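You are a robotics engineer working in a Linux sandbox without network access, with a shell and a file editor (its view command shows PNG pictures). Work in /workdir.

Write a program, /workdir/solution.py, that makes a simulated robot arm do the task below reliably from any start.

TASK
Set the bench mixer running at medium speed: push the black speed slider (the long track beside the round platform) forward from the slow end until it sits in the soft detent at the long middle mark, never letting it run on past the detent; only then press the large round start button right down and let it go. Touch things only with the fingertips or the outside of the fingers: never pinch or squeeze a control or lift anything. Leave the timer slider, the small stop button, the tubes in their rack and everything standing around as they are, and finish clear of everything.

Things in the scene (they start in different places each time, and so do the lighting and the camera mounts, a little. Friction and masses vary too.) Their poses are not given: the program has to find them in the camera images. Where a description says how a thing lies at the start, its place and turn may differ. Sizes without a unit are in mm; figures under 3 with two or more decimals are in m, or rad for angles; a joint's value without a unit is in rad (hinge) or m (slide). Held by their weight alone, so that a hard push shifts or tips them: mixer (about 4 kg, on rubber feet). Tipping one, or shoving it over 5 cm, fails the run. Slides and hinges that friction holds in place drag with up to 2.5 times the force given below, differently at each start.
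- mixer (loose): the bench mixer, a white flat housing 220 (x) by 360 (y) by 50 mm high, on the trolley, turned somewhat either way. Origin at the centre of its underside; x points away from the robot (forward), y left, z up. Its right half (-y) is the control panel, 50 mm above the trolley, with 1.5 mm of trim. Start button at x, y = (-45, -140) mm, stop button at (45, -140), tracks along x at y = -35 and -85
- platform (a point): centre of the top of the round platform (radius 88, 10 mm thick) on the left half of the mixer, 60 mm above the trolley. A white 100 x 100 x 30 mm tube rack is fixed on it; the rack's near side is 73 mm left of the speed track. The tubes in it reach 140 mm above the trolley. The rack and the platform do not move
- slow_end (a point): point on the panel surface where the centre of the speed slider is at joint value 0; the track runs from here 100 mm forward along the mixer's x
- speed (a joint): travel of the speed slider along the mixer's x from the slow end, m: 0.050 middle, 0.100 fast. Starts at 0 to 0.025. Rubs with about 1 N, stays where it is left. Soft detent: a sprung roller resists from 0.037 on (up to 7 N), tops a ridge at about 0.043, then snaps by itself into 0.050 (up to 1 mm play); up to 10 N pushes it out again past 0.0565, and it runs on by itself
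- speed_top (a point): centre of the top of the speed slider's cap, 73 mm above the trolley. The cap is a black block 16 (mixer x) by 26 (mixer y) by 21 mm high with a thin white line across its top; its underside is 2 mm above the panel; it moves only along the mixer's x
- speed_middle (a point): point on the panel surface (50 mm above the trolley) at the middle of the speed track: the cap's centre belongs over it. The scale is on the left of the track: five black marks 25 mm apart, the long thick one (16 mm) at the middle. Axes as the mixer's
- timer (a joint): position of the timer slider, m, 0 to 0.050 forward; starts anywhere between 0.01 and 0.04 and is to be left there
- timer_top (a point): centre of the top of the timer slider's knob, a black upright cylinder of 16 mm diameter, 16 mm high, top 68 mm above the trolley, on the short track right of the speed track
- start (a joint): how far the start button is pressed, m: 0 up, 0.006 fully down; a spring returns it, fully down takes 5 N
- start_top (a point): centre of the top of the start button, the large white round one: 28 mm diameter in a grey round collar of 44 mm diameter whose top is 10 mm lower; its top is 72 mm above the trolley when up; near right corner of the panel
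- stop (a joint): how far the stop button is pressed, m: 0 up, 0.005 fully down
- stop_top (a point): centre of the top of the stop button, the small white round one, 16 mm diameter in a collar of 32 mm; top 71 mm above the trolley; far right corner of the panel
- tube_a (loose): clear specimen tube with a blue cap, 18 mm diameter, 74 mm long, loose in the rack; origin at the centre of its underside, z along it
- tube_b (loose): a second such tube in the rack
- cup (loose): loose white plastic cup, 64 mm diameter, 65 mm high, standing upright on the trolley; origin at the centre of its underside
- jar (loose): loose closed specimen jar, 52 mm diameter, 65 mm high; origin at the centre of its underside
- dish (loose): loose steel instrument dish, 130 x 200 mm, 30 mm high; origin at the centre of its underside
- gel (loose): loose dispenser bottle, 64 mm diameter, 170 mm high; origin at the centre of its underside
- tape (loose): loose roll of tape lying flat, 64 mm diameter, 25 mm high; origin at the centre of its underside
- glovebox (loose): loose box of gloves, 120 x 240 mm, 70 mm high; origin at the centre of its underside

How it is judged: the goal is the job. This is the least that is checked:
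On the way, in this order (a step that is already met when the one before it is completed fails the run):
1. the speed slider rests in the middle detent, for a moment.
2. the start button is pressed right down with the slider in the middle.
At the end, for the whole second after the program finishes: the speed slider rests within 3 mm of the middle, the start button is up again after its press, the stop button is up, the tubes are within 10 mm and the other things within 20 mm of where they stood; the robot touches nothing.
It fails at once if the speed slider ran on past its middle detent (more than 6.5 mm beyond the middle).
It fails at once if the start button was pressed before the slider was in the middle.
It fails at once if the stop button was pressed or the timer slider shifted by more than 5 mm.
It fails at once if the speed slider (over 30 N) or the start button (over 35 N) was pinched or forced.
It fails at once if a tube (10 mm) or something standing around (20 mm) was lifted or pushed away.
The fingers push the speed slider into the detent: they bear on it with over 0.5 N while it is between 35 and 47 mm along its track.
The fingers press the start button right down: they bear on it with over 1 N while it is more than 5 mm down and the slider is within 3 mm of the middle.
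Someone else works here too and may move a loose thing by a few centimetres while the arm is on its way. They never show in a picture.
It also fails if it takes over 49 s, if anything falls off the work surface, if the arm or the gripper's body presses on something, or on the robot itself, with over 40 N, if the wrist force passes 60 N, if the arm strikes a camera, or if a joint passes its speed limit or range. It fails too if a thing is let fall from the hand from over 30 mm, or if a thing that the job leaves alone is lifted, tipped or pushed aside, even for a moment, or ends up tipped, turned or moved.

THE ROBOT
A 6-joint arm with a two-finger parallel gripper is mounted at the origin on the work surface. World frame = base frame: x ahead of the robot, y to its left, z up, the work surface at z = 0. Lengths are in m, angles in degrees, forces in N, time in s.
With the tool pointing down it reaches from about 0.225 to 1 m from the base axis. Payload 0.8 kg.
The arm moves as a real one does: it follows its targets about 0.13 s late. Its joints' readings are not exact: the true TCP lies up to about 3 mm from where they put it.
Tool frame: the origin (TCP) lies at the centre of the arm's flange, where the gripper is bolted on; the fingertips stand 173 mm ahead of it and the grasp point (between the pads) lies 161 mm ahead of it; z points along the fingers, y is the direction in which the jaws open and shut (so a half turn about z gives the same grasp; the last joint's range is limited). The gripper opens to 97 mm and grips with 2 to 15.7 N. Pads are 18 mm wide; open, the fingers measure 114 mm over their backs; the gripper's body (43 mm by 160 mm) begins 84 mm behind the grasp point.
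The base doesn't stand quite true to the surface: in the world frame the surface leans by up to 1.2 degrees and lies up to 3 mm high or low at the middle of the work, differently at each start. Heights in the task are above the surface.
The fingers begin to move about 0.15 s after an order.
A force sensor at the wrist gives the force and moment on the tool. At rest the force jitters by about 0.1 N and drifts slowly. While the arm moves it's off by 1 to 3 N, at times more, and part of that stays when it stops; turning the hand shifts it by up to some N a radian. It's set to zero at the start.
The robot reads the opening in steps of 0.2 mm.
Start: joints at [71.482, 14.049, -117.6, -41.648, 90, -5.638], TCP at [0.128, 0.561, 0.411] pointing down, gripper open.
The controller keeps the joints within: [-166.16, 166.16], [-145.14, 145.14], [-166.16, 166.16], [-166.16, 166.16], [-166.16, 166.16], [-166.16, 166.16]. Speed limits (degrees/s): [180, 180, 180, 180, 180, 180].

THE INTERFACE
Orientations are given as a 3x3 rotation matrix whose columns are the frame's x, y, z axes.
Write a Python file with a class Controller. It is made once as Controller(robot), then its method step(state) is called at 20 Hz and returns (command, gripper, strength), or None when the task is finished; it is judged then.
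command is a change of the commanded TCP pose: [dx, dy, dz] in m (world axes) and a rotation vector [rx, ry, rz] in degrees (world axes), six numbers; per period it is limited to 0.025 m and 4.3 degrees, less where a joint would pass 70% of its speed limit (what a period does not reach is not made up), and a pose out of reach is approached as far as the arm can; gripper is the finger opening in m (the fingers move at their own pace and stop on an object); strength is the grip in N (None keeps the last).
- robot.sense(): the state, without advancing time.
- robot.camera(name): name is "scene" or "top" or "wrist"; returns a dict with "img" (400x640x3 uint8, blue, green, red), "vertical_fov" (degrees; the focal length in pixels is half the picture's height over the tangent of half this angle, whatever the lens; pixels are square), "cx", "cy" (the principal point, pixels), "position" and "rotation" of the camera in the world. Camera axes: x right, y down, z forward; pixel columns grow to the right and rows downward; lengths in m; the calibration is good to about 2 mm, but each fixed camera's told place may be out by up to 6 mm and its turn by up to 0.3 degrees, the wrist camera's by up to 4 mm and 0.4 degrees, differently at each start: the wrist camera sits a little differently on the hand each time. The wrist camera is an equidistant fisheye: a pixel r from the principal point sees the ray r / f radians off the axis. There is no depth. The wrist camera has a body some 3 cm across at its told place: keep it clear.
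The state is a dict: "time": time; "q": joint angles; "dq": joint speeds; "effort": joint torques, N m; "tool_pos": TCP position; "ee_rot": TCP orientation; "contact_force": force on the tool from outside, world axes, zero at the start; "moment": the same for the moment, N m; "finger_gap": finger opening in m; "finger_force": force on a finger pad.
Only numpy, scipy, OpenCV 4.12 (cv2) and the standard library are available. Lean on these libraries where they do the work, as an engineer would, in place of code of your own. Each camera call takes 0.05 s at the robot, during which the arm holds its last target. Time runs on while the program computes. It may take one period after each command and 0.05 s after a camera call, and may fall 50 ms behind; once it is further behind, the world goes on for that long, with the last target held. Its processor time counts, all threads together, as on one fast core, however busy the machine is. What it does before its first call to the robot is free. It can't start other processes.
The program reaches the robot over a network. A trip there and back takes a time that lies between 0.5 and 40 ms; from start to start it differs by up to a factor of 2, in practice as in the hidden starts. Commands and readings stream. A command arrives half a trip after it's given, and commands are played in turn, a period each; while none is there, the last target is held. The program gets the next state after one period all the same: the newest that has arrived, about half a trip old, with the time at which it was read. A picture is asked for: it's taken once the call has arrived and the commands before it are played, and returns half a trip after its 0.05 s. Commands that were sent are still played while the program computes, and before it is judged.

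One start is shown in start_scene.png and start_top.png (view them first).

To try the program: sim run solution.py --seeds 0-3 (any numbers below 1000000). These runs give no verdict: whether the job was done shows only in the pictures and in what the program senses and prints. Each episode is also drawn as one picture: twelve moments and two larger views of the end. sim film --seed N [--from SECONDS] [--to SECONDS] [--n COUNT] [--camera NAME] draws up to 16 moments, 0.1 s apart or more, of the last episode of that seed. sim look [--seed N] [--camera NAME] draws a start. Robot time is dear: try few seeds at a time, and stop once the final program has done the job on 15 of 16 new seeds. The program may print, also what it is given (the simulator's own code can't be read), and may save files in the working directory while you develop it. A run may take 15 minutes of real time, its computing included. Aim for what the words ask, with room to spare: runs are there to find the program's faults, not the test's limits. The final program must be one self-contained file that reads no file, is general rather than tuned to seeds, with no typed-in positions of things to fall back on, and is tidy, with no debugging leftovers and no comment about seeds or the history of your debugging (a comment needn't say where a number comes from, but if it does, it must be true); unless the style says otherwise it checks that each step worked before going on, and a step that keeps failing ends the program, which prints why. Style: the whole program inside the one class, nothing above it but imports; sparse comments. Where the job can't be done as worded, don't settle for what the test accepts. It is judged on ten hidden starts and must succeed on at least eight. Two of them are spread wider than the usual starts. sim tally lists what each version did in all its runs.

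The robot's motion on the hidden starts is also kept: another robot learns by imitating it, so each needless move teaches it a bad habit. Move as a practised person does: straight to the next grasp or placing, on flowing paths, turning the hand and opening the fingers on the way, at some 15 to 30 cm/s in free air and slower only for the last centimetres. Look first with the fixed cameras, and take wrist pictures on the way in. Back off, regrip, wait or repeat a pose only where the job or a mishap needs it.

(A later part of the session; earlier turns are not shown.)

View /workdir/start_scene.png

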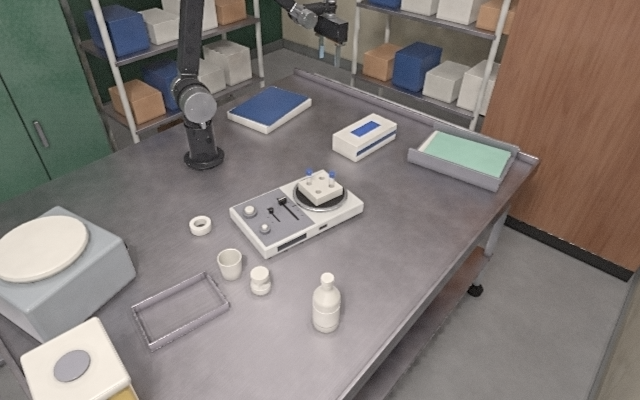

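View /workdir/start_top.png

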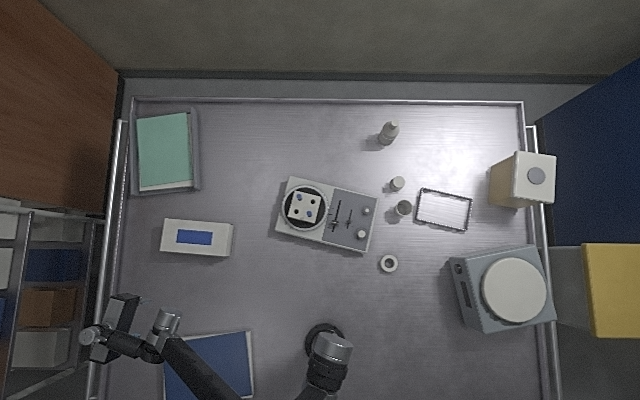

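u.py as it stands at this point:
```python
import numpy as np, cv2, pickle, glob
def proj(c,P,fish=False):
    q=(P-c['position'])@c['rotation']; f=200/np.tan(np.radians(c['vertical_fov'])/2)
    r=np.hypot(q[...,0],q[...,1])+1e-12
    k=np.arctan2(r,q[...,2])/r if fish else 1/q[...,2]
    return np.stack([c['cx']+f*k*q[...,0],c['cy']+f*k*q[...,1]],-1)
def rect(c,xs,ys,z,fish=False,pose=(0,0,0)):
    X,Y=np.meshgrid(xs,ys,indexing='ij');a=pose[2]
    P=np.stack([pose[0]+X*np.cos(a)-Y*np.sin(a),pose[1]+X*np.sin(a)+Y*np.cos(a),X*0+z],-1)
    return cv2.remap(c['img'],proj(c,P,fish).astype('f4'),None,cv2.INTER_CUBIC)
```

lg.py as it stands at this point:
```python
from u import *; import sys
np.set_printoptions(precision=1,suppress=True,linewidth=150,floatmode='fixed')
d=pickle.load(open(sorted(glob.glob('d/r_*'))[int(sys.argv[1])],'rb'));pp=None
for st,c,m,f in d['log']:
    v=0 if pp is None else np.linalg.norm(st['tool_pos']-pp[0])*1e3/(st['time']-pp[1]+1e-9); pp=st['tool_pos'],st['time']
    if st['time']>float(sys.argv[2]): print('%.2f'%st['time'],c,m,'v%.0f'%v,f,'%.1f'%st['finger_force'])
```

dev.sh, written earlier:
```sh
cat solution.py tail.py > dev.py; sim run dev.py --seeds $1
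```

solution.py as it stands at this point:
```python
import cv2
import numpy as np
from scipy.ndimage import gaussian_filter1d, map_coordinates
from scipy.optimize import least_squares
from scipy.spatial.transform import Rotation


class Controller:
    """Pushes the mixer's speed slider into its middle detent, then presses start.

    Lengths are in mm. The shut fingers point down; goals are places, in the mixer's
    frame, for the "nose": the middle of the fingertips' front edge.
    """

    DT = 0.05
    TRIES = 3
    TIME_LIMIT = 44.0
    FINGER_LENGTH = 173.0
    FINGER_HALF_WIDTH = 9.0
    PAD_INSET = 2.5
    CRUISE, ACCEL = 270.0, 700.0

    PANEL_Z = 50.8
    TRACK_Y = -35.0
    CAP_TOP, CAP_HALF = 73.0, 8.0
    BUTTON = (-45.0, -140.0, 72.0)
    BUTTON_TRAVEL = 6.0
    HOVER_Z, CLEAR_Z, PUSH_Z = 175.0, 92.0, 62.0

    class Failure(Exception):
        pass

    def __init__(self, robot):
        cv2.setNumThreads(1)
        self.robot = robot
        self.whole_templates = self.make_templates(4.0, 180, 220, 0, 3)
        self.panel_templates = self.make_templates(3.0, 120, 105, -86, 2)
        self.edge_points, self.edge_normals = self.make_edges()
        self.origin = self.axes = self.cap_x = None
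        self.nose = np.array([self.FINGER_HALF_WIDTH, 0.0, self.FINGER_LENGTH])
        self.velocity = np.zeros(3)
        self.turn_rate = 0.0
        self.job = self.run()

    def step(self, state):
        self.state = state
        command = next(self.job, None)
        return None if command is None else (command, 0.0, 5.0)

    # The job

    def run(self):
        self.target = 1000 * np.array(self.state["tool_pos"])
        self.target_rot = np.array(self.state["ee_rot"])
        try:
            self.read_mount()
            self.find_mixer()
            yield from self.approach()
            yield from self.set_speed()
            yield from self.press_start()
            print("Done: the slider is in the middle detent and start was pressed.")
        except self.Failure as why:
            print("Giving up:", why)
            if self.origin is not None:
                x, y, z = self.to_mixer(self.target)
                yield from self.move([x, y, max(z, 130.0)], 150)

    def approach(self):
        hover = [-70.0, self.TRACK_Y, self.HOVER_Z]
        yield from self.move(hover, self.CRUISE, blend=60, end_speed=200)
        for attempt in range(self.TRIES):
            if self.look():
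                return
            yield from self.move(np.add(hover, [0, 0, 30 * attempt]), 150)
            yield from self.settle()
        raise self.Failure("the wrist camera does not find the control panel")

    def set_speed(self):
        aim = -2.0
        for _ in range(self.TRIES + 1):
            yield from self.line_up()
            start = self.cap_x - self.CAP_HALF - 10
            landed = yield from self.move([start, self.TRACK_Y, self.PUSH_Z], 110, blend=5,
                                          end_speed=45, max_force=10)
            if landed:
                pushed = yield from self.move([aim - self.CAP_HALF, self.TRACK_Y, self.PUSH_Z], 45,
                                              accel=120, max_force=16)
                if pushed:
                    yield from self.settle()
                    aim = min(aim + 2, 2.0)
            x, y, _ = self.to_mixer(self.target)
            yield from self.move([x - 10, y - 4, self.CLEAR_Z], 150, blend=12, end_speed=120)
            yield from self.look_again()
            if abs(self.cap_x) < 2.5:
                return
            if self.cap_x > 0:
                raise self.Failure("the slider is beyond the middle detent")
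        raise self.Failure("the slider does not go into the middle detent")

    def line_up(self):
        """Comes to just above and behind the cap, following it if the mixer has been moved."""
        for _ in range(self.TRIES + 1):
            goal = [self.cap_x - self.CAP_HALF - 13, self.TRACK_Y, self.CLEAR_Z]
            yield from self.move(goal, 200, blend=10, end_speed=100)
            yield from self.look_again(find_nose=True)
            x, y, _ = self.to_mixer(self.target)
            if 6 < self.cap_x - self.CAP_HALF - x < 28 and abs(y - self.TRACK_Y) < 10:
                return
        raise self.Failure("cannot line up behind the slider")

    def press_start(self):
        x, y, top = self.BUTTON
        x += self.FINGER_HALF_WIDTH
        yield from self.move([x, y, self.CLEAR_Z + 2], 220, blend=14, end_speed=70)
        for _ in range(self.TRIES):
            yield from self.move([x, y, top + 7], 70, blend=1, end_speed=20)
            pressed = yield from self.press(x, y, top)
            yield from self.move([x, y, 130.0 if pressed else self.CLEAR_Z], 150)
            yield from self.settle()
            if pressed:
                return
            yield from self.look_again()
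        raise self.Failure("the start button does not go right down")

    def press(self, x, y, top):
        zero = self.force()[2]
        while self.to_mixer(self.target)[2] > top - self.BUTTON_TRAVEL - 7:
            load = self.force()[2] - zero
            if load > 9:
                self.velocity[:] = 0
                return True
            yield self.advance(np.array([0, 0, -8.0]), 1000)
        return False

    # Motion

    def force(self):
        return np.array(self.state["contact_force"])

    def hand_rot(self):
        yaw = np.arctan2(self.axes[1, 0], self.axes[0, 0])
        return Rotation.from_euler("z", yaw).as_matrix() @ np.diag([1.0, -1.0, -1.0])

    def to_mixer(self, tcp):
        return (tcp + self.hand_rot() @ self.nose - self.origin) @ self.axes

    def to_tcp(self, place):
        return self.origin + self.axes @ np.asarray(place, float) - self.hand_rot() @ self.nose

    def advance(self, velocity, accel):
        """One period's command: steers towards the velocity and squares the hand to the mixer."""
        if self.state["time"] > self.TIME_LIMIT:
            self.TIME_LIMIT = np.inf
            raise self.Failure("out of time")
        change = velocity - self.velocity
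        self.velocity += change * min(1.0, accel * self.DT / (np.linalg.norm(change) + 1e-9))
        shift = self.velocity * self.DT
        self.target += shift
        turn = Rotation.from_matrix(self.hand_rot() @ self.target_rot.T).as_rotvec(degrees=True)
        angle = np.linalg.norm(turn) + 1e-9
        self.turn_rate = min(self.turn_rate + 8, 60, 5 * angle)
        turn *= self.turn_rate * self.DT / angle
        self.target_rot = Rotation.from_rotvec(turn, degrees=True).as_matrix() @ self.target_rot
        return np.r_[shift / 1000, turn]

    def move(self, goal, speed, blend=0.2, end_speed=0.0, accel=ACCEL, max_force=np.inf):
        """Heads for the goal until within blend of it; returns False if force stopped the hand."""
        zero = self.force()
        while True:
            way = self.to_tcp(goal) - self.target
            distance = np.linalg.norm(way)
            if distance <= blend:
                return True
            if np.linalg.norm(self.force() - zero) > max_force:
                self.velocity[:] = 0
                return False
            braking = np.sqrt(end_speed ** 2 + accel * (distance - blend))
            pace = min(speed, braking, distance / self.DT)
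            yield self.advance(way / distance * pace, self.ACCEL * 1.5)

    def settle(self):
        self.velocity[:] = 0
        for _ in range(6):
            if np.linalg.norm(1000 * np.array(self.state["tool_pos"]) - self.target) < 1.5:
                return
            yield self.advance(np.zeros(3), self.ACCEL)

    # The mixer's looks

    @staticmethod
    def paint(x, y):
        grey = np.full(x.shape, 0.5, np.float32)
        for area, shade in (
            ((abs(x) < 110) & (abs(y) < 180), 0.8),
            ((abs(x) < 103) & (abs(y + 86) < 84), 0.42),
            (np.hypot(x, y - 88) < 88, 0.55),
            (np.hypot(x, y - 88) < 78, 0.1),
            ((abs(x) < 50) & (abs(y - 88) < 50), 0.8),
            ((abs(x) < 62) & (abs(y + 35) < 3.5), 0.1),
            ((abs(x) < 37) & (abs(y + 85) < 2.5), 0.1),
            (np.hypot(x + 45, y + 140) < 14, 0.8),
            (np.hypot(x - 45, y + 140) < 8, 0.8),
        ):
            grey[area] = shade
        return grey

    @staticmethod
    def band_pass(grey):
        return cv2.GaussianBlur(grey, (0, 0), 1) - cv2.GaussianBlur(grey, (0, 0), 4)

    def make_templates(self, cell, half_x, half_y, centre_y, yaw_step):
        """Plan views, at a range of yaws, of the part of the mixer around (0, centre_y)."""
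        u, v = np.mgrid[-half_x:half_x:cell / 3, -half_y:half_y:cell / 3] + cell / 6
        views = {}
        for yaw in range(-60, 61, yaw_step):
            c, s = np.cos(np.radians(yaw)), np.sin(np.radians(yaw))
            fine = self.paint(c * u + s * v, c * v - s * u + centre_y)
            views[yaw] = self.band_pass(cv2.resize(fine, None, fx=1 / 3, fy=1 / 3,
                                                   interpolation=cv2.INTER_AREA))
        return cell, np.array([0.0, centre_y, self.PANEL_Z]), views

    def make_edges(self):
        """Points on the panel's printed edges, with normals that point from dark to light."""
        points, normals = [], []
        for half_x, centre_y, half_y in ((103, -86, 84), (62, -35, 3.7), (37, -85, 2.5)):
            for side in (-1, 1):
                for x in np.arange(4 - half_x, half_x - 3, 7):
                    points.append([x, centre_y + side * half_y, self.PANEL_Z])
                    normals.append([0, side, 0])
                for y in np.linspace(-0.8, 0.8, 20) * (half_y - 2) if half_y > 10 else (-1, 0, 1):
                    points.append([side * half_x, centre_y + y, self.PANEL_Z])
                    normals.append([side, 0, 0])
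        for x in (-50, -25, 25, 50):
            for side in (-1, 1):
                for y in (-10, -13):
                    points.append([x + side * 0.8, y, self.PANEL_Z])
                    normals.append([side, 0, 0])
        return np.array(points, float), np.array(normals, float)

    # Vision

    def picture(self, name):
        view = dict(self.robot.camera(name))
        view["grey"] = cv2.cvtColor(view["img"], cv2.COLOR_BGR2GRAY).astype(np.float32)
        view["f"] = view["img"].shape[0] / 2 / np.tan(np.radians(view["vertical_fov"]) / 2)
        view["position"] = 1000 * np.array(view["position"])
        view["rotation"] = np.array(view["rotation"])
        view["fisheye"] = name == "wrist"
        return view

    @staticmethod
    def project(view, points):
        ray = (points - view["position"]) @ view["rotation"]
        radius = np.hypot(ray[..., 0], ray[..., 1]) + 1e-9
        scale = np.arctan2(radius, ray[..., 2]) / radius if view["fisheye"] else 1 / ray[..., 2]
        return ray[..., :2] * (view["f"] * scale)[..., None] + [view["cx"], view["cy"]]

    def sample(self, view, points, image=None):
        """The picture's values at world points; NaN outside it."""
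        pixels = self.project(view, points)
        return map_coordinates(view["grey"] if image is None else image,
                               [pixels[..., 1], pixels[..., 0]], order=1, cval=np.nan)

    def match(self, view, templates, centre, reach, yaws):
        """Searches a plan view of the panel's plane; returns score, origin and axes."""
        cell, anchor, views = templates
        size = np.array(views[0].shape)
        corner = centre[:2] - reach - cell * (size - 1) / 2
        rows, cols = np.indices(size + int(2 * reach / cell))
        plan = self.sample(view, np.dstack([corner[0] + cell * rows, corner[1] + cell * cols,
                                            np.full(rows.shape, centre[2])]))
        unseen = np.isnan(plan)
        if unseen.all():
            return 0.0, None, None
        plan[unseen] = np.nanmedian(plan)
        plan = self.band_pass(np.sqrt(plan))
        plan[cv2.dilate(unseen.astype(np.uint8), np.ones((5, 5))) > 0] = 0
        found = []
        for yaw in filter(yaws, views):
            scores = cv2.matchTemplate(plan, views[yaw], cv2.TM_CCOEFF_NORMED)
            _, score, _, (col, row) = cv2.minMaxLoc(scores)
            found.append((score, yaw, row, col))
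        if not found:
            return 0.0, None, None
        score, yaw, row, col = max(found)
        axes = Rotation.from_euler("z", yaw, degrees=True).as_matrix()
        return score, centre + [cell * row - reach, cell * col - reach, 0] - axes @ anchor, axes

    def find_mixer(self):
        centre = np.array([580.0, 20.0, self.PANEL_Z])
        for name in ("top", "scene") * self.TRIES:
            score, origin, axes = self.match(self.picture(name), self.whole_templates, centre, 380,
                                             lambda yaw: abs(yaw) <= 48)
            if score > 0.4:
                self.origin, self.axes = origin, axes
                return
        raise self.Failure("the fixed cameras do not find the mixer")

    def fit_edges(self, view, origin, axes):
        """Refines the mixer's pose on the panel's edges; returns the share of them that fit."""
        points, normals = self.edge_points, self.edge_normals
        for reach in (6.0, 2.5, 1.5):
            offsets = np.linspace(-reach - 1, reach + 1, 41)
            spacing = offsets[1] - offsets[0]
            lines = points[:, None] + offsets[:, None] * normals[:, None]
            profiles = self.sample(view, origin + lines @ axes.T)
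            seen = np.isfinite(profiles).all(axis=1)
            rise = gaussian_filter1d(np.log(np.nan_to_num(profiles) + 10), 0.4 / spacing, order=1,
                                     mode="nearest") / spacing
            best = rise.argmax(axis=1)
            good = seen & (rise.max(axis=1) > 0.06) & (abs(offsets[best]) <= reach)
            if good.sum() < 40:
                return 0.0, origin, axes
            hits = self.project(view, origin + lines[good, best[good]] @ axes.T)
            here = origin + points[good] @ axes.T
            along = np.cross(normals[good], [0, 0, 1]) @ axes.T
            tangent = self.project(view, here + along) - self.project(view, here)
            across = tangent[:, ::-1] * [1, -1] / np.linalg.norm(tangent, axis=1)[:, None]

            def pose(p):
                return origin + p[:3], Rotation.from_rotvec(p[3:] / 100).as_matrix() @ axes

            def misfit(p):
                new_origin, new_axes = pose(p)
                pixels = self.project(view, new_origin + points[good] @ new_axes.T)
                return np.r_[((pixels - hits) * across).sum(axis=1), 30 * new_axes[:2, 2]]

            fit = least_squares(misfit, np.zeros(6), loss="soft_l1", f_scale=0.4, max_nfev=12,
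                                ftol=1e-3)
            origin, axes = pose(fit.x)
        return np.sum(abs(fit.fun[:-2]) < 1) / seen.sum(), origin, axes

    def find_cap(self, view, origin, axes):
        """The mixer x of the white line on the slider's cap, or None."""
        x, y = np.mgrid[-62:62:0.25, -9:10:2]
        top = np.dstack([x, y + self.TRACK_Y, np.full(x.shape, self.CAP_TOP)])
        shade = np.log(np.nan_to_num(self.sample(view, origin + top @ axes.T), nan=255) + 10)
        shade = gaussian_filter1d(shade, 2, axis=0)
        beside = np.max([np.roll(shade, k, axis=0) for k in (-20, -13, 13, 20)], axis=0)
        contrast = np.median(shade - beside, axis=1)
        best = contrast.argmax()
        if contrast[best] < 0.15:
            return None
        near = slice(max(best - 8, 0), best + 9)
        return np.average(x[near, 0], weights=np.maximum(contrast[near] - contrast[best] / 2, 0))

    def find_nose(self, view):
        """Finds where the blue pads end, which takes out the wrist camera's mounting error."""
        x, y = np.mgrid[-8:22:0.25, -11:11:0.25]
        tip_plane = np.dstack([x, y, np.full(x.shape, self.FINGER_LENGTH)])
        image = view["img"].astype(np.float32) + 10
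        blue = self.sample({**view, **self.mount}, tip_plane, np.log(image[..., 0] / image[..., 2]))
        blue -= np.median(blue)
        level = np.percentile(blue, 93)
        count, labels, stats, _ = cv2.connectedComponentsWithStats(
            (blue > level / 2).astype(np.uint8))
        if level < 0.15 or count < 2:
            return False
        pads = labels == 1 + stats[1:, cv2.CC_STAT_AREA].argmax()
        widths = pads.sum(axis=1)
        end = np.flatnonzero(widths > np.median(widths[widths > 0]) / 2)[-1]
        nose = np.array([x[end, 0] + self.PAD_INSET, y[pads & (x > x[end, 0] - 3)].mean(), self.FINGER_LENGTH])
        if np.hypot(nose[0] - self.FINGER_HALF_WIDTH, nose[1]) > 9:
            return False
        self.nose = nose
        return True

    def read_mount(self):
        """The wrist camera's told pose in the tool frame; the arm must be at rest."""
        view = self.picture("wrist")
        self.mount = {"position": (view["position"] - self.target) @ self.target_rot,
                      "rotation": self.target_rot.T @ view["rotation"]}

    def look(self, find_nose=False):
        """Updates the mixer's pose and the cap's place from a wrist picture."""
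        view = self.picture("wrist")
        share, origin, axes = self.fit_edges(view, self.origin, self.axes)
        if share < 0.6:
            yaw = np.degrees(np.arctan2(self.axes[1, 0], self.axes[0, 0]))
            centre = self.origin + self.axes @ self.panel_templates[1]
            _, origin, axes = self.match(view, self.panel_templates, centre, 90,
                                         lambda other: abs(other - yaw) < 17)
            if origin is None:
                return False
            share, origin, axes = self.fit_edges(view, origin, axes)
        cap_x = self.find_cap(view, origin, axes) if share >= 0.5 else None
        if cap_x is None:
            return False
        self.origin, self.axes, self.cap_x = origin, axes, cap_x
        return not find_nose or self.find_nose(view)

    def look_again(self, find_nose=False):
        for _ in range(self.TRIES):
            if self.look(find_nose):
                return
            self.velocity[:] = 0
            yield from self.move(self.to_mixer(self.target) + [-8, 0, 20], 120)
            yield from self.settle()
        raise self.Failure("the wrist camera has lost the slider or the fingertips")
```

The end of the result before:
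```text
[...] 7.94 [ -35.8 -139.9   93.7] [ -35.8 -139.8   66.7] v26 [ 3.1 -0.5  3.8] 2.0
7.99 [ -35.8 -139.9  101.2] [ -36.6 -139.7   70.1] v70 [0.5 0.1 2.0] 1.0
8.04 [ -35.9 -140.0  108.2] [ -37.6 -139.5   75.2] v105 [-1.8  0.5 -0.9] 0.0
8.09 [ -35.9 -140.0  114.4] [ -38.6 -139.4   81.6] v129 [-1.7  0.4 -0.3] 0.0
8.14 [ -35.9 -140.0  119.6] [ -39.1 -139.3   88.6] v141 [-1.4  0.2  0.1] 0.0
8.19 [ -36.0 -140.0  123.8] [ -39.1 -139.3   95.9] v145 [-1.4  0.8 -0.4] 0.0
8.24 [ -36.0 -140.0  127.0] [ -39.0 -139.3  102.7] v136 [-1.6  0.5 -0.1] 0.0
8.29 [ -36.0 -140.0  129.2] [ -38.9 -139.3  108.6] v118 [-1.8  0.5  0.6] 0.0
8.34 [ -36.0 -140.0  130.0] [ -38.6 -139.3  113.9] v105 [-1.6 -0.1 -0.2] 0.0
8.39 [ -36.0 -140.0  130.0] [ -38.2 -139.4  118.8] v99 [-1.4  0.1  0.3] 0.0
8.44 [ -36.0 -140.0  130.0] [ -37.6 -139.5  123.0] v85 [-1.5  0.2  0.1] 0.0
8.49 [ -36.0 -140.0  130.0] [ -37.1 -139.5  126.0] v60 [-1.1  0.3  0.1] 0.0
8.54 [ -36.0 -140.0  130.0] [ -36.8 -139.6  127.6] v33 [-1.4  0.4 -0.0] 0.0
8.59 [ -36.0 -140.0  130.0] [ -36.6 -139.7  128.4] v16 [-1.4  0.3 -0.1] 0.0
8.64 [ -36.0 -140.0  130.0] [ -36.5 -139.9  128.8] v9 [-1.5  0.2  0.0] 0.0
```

```bash
cd /workdir; python3 - <<'E'
s=open('solution.py').read()
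s=s.replace("175.0, 92.0, 62.0","175.0, 92.0, 60.0")
s=s.replace("self.move([start, self.TRACK_Y, self.PUSH_Z], 110, blend=5,","self.move([start, self.TRACK_Y, self.PUSH_Z - 2], 110, blend=4,")
a=s.index("    def press(self");b=s.index("    # Motion")
s=s[:a]+'''    def press(self):
        """Goes down by feel; True if the button gave way and then met its stop."""
        zero, touched_at = self.force()[2], None
        while self.to_mixer(self.target)[2] > self.BUTTON[2] - self.BUTTON_TRAVEL - 10:
            load = self.force()[2] - zero
            height = 1000 * self.state["tool_pos"][2]
            if touched_at is None and (load > 1.2 or self.state["finger_force"] > 0.4):
                touched_at = height
            if load > 9:
                self.velocity[:] = 0
                return touched_at - height > self.BUTTON_TRAVEL / 2
            yield self.advance(np.array([0, 0, -20.0 if touched_at is None else -9.0]))
        return False

'''+s[b:]
s=s.replace("self.press(x, y, top)","self.press()")
s=s.replace("def advance(self, velocity, accel):","def advance(self, velocity):").replace("min(1.0, accel * self.DT /","min(1.0, 1.5 * self.ACCEL * self.DT /").replace("pace, self.ACCEL * 1.5)","pace)").replace("np.zeros(3), self.ACCEL)","np.zeros(3))")
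s=s.replace("[x, y, top + 7], 70","[x, y, top + 6], 70")
open('solution.py','w').write(s)
E
sh dev.sh 2-7
```

```text
seed 2: ran (9.1 s)
  peaks (forces smoothed over 0.04 s; joint_speed as a share of its limit): {'wrist_N': 14.13, 'joint_speed': 0.19}
  printed:
      match 0.75 [548. 152.   0.] 59ms
    t=2.16 look True ['0.67/12ms'] [545.8 154.4   3.1] [ 1.1 -0.5  8.9] cap -42.0 nose [9. 0.] at [-93.3  15.  178.7]
    t=2.83 look True ['0.89/12ms'] [539.1 152.7   1.1] [ 0.7 -0.6  8.9] cap -35.4 nose [7.2 0.1] at [-59.  -33.   98.4]
    t=4.78 look True ['0.69/11ms'] [538.6 152.8   0.8] [ 0.6 -0.4  8.8] cap -0.2 nose [7.2 0.1] at [-16.5 -38.   81.2]
    Done: the slider is in the middle detent and start was pressed.
seed 3: ran (9.81 s)
  peaks (forces smoothed over 0.04 s; joint_speed as a share of its limit): {'wrist_N': 14.11, 'joint_speed': 0.21}
  printed:
      match 0.80 [632. -52.   0.] 60ms
      match 0.59 [630.5 -43.2   0. ] 15ms
    t=2.96 look True ['0.49/16ms', '0.89/12ms'] [629.9 -43.8   1.3] [ 0.2 -1.7 10.2] cap -31.3 nose [9. 0.] at [-86.3   9.9 180.7]
    t=3.62 look True ['0.86/12ms'] [629.5 -44.1   2.1] [ 0.5 -1.4 10.1] cap -31.5 nose [ 9.5 -0.2] at [-53.6 -32.5  96.4]
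    t=5.43 look True ['0.69/8ms'] [629.  -44.4   1.8] [ 0.3 -1.  10.1] cap -0.6 nose [ 9.5 -0.2] at [-16.7 -37.7  81.2]
    Done: the slider is in the middle detent and start was pressed.
seed 4: ran (9.62 s)
  peaks (forces smoothed over 0.04 s; joint_speed as a share of its limit): {'wrist_N': 13.39, 'joint_speed': 0.2}
  printed:
      match 0.75 [664. -24.   0.] 53ms
    t=2.87 look True ['0.88/12ms'] [666.6 -25.2  -1.8] [-0.3  0.3 -7.5] cap -33.3 nose [9. 0.] at [-111.1    4.5  180.5]
    t=3.53 look True ['0.85/12ms'] [665.7 -25.2  -0.5] [ 0.1  0.4 -7.5] cap -33.0 nose [12.  -0.7] at [-54.4 -31.   98.2]
    t=5.60 look True ['0.69/12ms'] [665.1 -25.7  -1.2] [-0.2  0.8 -7.6] cap -0.7 nose [12.  -0.7] at [-16.8 -37.4  81.5]
    Done: the slider is in the middle detent and start was pressed.
seed 5: ran (9.32 s)
  peaks (forces smoothed over 0.04 s; joint_speed as a share of its limit): {'wrist_N': 15.43, 'joint_speed': 0.18}
  printed:
      match 0.74 [600. 120.   0.] 52ms
    t=2.22 look True ['0.92/12ms'] [600.5 119.2  -1.2] [  0.9   0.3 -20.5] cap -42.4 nose [9. 0.] at [-123.    -3.1  181.8]
    t=2.88 look True ['0.87/8ms'] [600.4 119.3  -0.6] [  1.1  -0.  -20.5] cap -42.3 nose [13.2  0.4] at [-62.5 -32.9  99.2]
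    t=5.10 look True ['0.71/11ms'] [600.  119.4  -1. ] [  1.    0.3 -20.6] cap -0.6 nose [13.2  0.4] at [-16.7 -37.8  81.3]
    Done: the slider is in the middle detent and start was pressed.
seed 6: ran (9.95 s)
  peaks (forces smoothed over 0.04 s; joint_speed as a share of its limit): {'wrist_N': 13.56, 'joint_speed': 0.19}
  printed:
      match 0.74 [672. -44.   0.] 51ms
    t=2.87 look True ['0.93/8ms'] [670.5 -42.    3.5] [  0.1   0.2 -26.5] cap -43.1 nose [9. 0.] at [-114.1  -12.8  175.3]
    t=3.48 look True ['0.90/8ms'] [669.7 -42.2   3.6] [  0.1   0.6 -26.6] cap -43.1 nose [8.  1.3] at [-68.3 -34.5  98.7]
    t=5.58 look True ['0.70/8ms'] [669.2 -42.4   3.2] [ -0.    0.9 -26.7] cap -0.2 nose [8.  1.3] at [-16.7 -37.5  81.3]
    Done: the slider is in the middle detent and start was pressed.
seed 7: ran (9.72 s)
  peaks (forces smoothed over 0.04 s; joint_speed as a share of its limit): {'wrist_N': 13.04, 'joint_speed': 0.18}
  printed:
      match 0.67 [676.  96.   0.] 51ms
    t=2.52 look True ['0.92/12ms'] [671.   99.2   4.3] [  0.9  -0.5 -10.4] cap -49.9 nose [9. 0.] at [-110.4    1.2  177. ]
    t=3.13 look True ['0.88/8ms'] [670.5  98.9   5. ] [  1.1  -0.5 -10.4] cap -50.1 nose [ 9.2 -1.4] at [-72.7 -30.5  99.2]
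    t=5.45 look True ['0.78/11ms'] [670.1  98.7   5.2] [  1.1  -0.3 -10.5] cap -0.2 nose [ 9.2 -1.4] at [-16.7 -37.3  80.7]
    Done: the slider is in the middle detent and start was pressed.
seed 2 drawn, picture: /workdir/pics/film_10_2.png
seed 3 drawn, picture: /workdir/pics/film_10_3.png
seed 4 drawn, picture: /workdir/pics/film_10_4.png
seed 5 drawn, picture: /workdir/pics/film_10_5.png
seed 6 drawn, picture: /workdir/pics/film_10_6.png
seed 7 drawn, picture: /workdir/pics/film_10_7.png
6 run
```

View /workdir/pics/film_10_3.png

```bash
cd /workdir; python3 -c "
from u import *
o=[]
for f in sorted(glob.glob('d/r_*'))[1:]:
    d=pickle.load(open(f,'rb')); o.append(np.hstack([p[1]['img'] for p in d['pics'][2:5]]))
cv2.imwrite('m.png',cv2.resize(np.vstack(o),None,fx=.75,fy=.75,interpolation=3))"; python3 lg.py -2 3.4
```

View /workdir/m.png

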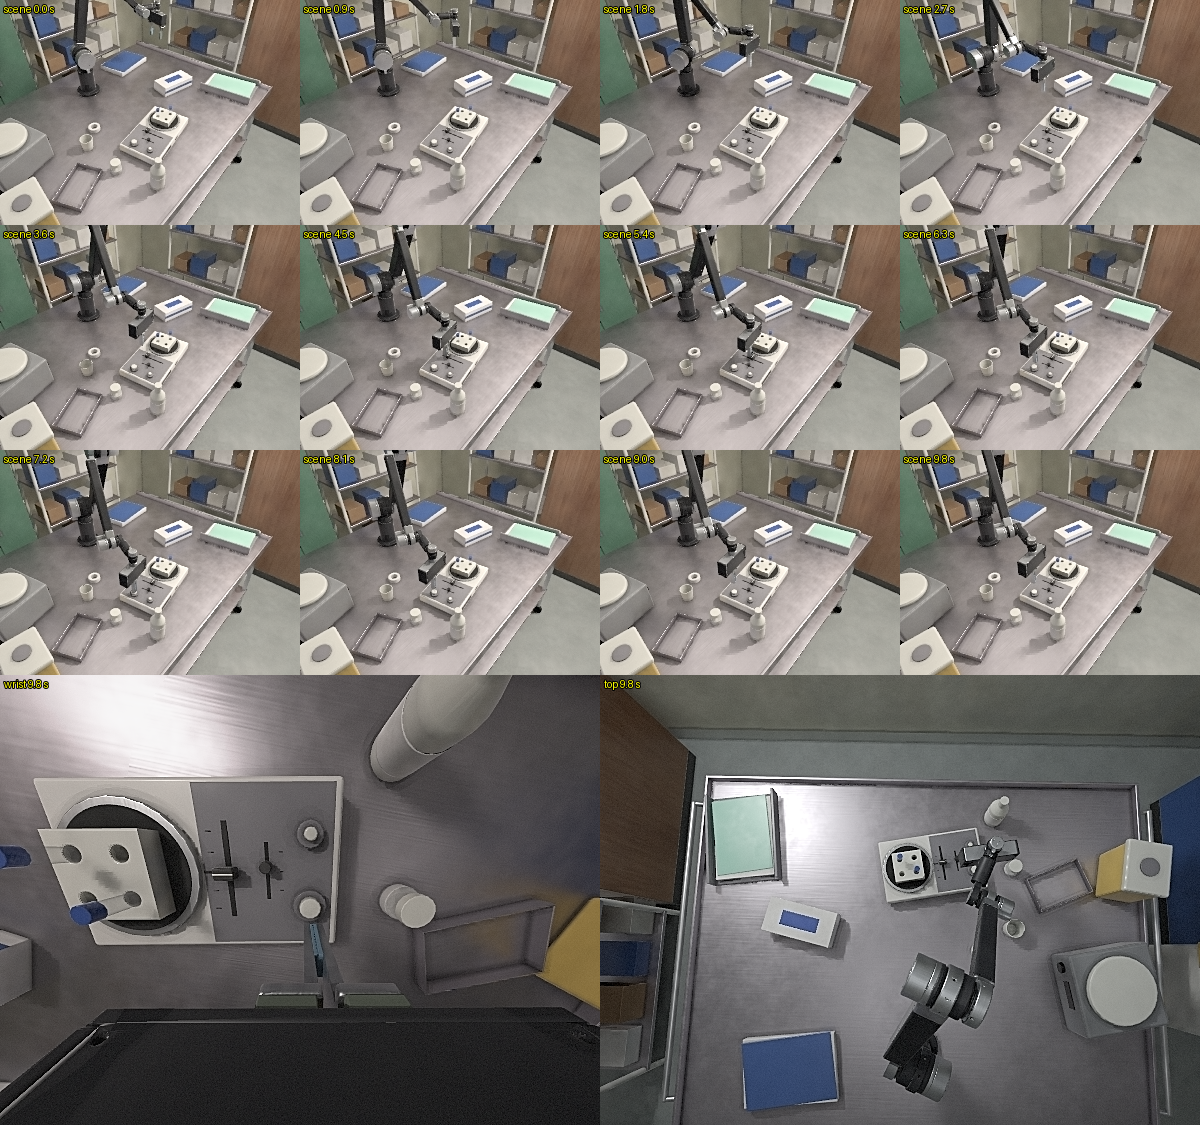

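```text
3.45 [-69.1 -34.0  67.3] [-70.4 -31.4  88.2] v102 [-0.1 -0.8  0.8] 0.0
3.50 [-68.7 -34.4  63.5] [-69.6 -32.0  82.7] v112 [-0.3 -0.8  0.1] 0.0
3.55 [-68.4 -34.7  60.8] [-68.9 -32.5  77.1] v115 [-0.2 -0.4 -0.1] 0.0
3.60 [-66.6 -34.8  60.1] [-68.3 -33.1  71.7] v108 [-0.3 -0.4 -0.4] 0.0
3.65 [-64.4 -34.8  60.1] [-67.8 -33.6  67.2] v92 [-0.1 -0.8 -0.4] 0.0
3.70 [-62.1 -34.8  60.1] [-67.5 -34.1  63.5] v73 [ 0.2 -1.0 -0.4] 0.0
3.75 [-59.9 -34.8  60.1] [-67.4 -34.6  60.9] v55 [-0.3 -1.0  0.0] 0.0
3.80 [-57.6 -34.8  60.1] [-67.1 -35.0  59.2] v35 [-0.5 -1.0 -0.6] 0.0
3.85 [-55.4 -34.8  60.1] [-65.6 -35.1  59.1] v31 [-0.6 -1.2  0.1] 0.0
3.90 [-53.1 -34.8  60.1] [-63.0 -35.1  59.6] v52 [-0.6 -1.2  0.4] 0.0
3.95 [-50.9 -34.8  60.1] [-60.2 -34.9  60.2] v58 [-0.1 -1.3  0.2] 0.0
4.00 [-48.6 -34.8  60.1] [-57.5 -34.9  60.6] v54 [-1.2 -0.5 -0.6] 0.7
4.05 [-46.4 -34.9  60.1] [-55.2 -34.8  60.5] v46 [-2.5 -0.5  0.7] 1.4
4.10 [-44.1 -34.9  60.1] [-52.9 -34.8  60.6] v48 [-1.5 -1.3  0.0] 0.7
4.15 [-41.9 -34.9  60.1] [-50.5 -34.8  60.6] v48 [-2.0 -1.2 -0.3] 0.6
4.20 [-39.6 -34.9  60.1] [-48.0 -34.8  60.6] v49 [-1.4 -1.5  1.3] 0.7
4.25 [-37.4 -34.9  60.1] [-45.7 -34.8  60.6] v47 [-1.5 -1.1 -0.5] 0.7
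4.30 [-35.1 -34.9  60.1] [-43.3 -34.7  60.7] v47 [-2.0 -1.0 -0.1] 0.7
4.35 [-32.9 -34.9  60.1] [-40.9 -34.7  60.7] v48 [-0.9 -0.8 -0.8] 0.6
4.40 [-30.6 -34.9  60.0] [-38.6 -34.7  60.7] v46 [-0.8 -0.7  0.1] 2.0
4.45 [-28.4 -34.9  60.0] [-36.3 -34.7  60.8] v47 [-1.2 -0.6 -0.4] 0.7
4.50 [-26.1 -34.9  60.0] [-34.0 -34.8  60.8] v46 [-1.7 -1.2 -0.2] 0.6
4.55 [-23.9 -34.9  60.0] [-31.8 -34.8  60.7] v44 [-1.0 -1.0 -0.2] 0.0
4.60 [-21.9 -35.0  60.0] [-29.4 -34.8  60.8] v47 [-1.5 -1.0 -0.1] 0.7
4.65 [-20.0 -35.0  60.0] [-27.2 -34.8  60.8] v45 [-1.9 -1.0 -0.1] 0.7
4.70 [-18.3 -35.0  60.0] [-25.0 -34.8  60.8] v43 [-0.3 -0.8 -0.9] 0.0
4.75 [-16.7 -35.0  60.0] [-22.9 -34.8  60.8] v43 [-1.5 -1.0  0.1] 0.7
4.80 [-15.3 -35.0  60.0] [-20.9 -34.8  60.8] v39 [-1.5 -0.9  0.4] 0.6
4.85 [-14.1 -35.0  60.0] [-19.4 -34.9  60.4] v31 [-3.0 -0.9  0.8] 1.5
4.90 [-13.0 -35.0  60.0] [-17.9 -34.9  60.3] v30 [-2.7 -2.8 -0.8] 1.3
4.95 [-12.1 -35.0  60.0] [-16.7 -34.9  60.1] v26 [-3.2 -0.6 -3.1] 1.3
5.00 [-11.3 -35.0  60.0] [-15.0 -34.8  60.6] v35 [-0.7 -0.6  0.1] 0.4
5.05 [-10.8 -35.0  60.0] [-13.5 -34.8  60.9] v31 [-1.6 -0.9 -0.5] 0.7
5.10 [-10.3 -35.0  60.0] [-12.3 -34.8  61.1] v23 [-0.6 -0.5  0.0] 0.0
5.15 [-10.1 -35.0  60.0] [-11.2 -34.8  61.4] v23 [ 0.2 -1.0  0.0] 0.0
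5.20 [-10.1 -35.0  60.0] [-10.5 -34.8  61.5] v15 [-0.2 -1.0  0.1] 0.0
5.25 [-10.9 -35.3  62.5] [-10.1 -34.8  61.4] v8 [-0.0 -1.0  0.1] 0.0
5.30 [-12.5 -35.9  67.5] [ -9.9 -34.9  61.3] v4 [-0.2 -1.0 -0.0] 0.0
5.35 [-14.7 -36.8  74.6] [ -9.9 -34.9  61.1] v4 [-0.1 -1.2 -0.0] 0.0
5.40 [-16.7 -37.6  81.1] [-10.0 -35.1  60.7] v9 [ 0.0 -0.9 -0.9] 0.0
5.45 [-18.8 -40.5  86.0] [-10.1 -35.0  62.4] v41 [ 0.0 -0.6 -1.2] 0.0
5.57 [-20.8 -45.9  90.0] [-12.8 -36.3  76.6] v125 [-0.0 -0.5  0.2] 0.0
5.62 [-22.7 -53.5  92.6] [-14.3 -37.1  81.1] v95 [ 0.1 -0.6 -0.0] 0.0
5.67 [-24.4 -63.2  93.6] [-16.2 -39.3  84.8] v95 [ 0.3 -0.6 -0.4] 0.0
5.72 [-26.1 -74.1  93.6] [-18.5 -43.6  88.5] v121 [-0.1 -0.6 -0.4] 0.0
5.77 [-27.6 -84.2  93.7] [-20.7 -50.0  91.7] v151 [-0.7 -0.6  0.6] 0.0
5.82 [-29.0 -93.4  93.8] [-22.8 -58.6  93.6] v180 [-0.8 -1.0  0.8] 0.0
5.87 [ -30.2 -101.7   93.8] [-24.8 -68.5  94.3] v203 [-0.5 -0.8  0.7] 0.0
5.92 [ -31.3 -109.1   93.8] [-26.5 -78.8  94.5] v208 [-0.5 -1.2 -0.3] 0.0
5.97 [ -32.3 -115.5   93.9] [-28.1 -88.6  94.4] v199 [-0.4 -1.5 -0.2] 0.0
6.02 [ -33.1 -121.0   93.9] [-29.4 -97.6  94.2] v182 [-0.1 -1.3  0.2] 0.0
6.07 [ -33.8 -125.6   93.9] [ -30.6 -105.6   94.2] v162 [-0.3 -1.0 -0.3] 0.0
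6.12 [ -34.4 -129.2   93.9] [ -31.6 -112.6   94.2] v141 [ 0.0 -1.6 -0.2] 0.0
6.17 [ -34.7 -131.5   91.7] [ -32.5 -118.5   94.3] v120 [-0.0 -0.9  0.1] 0.0
6.22 [ -35.0 -133.3   88.7] [ -33.3 -123.5   94.4] v100 [-0.4 -1.0 -0.0] 0.0
6.27 [ -35.3 -135.2   85.8] [ -33.9 -127.4   94.3] v79 [-0.3 -1.0  0.6] 0.0
6.32 [ -35.6 -137.0   82.8] [ -34.4 -130.2   94.1] v59 [-0.2 -1.1  0.3] 0.0
6.37 [ -35.8 -138.6   80.2] [ -34.8 -132.4   94.2] v44 [-0.1 -0.8  0.6] 0.0
6.42 [ -35.9 -139.6   78.6] [ -35.1 -134.2   92.9] v43 [-0.0 -1.0  0.7] 0.0
6.47 [ -36.0 -139.7   77.6] [ -35.3 -135.8   90.2] v65 [-0.0 -0.6  0.4] 0.0
6.52 [ -36.0 -139.7   76.6] [ -35.6 -137.4   86.6] v77 [-0.4 -1.0  0.1] 0.0
6.57 [ -36.0 -139.7   75.6] [ -35.9 -138.5   83.4] v69 [-0.3 -0.9 -0.1] 0.0
6.62 [ -36.0 -139.7   74.6] [ -36.1 -139.1   80.9] v51 [ 0.2 -1.1  0.4] 0.0
6.67 [ -36.0 -139.7   73.6] [ -36.1 -139.3   79.1] v36 [-0.1 -0.9  0.2] 0.0
6.72 [ -36.0 -139.8   72.6] [ -36.0 -139.4   77.8] v27 [-0.2 -1.0 -0.0] 0.0
6.77 [ -36.0 -139.8   71.6] [ -35.9 -139.4   76.6] v24 [-0.1 -1.0  0.1] 0.0
6.82 [ -36.0 -139.8   70.6] [ -35.9 -139.4   75.4] v23 [-0.0 -1.0  0.2] 0.0
6.87 [ -36.0 -139.8   69.6] [ -35.9 -139.4   74.3] v23 [-0.2 -0.9  0.1] 0.0
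6.92 [ -36.0 -139.8   68.6] [ -35.9 -139.5   73.2] v22 [-0.1 -1.0  0.1] 0.0
6.97 [ -36.0 -139.9   67.6] [ -35.9 -139.5   72.1] v22 [-0.3 -1.0  0.3] 0.0
7.02 [ -36.0 -139.9   67.1] [ -35.9 -139.5   71.1] v20 [-0.9 -0.8  1.7] 0.7
7.07 [ -36.0 -139.9   66.7] [ -35.9 -139.5   70.1] v19 [-1.4 -0.9  2.2] 1.0
7.12 [ -36.0 -139.9   66.2] [ -35.9 -139.5   69.3] v17 [-1.1 -0.8  2.6] 1.2
7.17 [ -36.0 -139.9   65.8] [ -35.9 -139.6   68.6] v14 [-1.5 -0.7  2.9] 1.4
7.22 [ -36.0 -139.9   65.3] [ -35.9 -139.6   68.1] v10 [-1.6 -0.9  3.4] 1.6
7.27 [ -36.0 -139.9   64.9] [ -35.9 -139.6   67.6] v9 [-1.6 -0.9  3.8] 1.7
7.32 [ -36.0 -139.9   64.4] [ -35.9 -139.6   67.2] v9 [-1.7 -0.7  3.9] 1.8
7.37 [ -36.0 -139.9   64.0] [ -35.9 -139.6   66.8] v9 [-1.8 -0.7  4.0] 2.0
7.42 [ -36.0 -139.9   63.5] [ -35.9 -139.6   66.3] v8 [-2.0 -0.9  4.3] 2.1
7.47 [ -36.0 -140.0   63.1] [ -35.9 -139.6   65.9] v9 [-1.8 -1.0  4.5] 2.2
7.52 [ -36.0 -140.0   62.6] [ -35.8 -139.6   65.4] v9 [-2.3 -0.8  4.9] 2.4
7.57 [ -36.0 -140.0   65.2] [ -35.8 -139.6   65.1] v7 [-5.0 -1.1  9.7] 4.7
7.62 [ -36.0 -140.0   70.5] [ -35.8 -139.6   65.0] v2 [-6.1 -1.2 12.6] 6.2
7.67 [ -36.0 -140.0   78.0] [ -35.9 -139.6   65.0] v1 [-5.7 -1.3 12.4] 6.1
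7.72 [ -36.0 -140.0   85.5] [ -35.8 -139.6   65.1] v1 [-1.3 -1.1  9.9] 5.1
7.77 [ -36.0 -140.0   93.0] [ -36.0 -139.8   66.2] v24 [ 4.3 -0.1  3.7] 2.1
7.82 [ -36.0 -140.0  100.5] [ -36.7 -140.0   69.5] v66 [ 2.7 -0.2  1.3] 1.1
7.87 [ -36.0 -140.0  107.7] [ -37.5 -140.1   74.7] v105 [ 0.0 -0.4 -0.4] 0.0
7.92 [ -36.0 -140.0  113.9] [ -38.2 -140.2   81.4] v135 [-0.0 -0.8  0.0] 0.0
7.97 [ -36.0 -140.0  119.2] [ -39.0 -140.2   88.2] v138 [-0.3 -1.1  0.5] 0.0
8.02 [ -36.0 -140.0  123.5] [ -39.4 -140.2   95.2] v140 [-0.3 -1.1  0.5] 0.0
8.07 [ -36.0 -140.0  126.8] [ -39.3 -140.2  102.0] v135 [-0.6 -0.7  0.4] 0.0
8.12 [ -36.0 -140.0  129.1] [ -39.1 -140.2  108.2] v125 [-0.4 -0.7 -0.1] 0.0
8.17 [ -36.0 -140.0  130.0] [ -38.6 -140.2  114.2] v121 [-0.7 -0.9 -0.4] 0.0
8.22 [ -36.0 -140.0  130.0] [ -37.9 -140.1  119.6] v109 [ 0.1 -0.7  0.3] 0.0
8.27 [ -36.0 -140.0  130.0] [ -37.4 -140.0  124.0] v87 [ 0.2 -1.0  0.5] 0.0
8.32 [ -36.0 -140.0  130.0] [ -36.9 -140.0  126.8] v58 [-0.3 -0.9  0.1] 0.0
8.37 [ -36.0 -140.0  130.0] [ -36.7 -139.9  128.4] v30 [ 0.2 -0.9 -0.2] 0.0
8.42 [ -36.0 -140.0  130.0] [ -36.6 -139.9  128.9] v12 [-0.2 -0.7  0.0] 0.0
```

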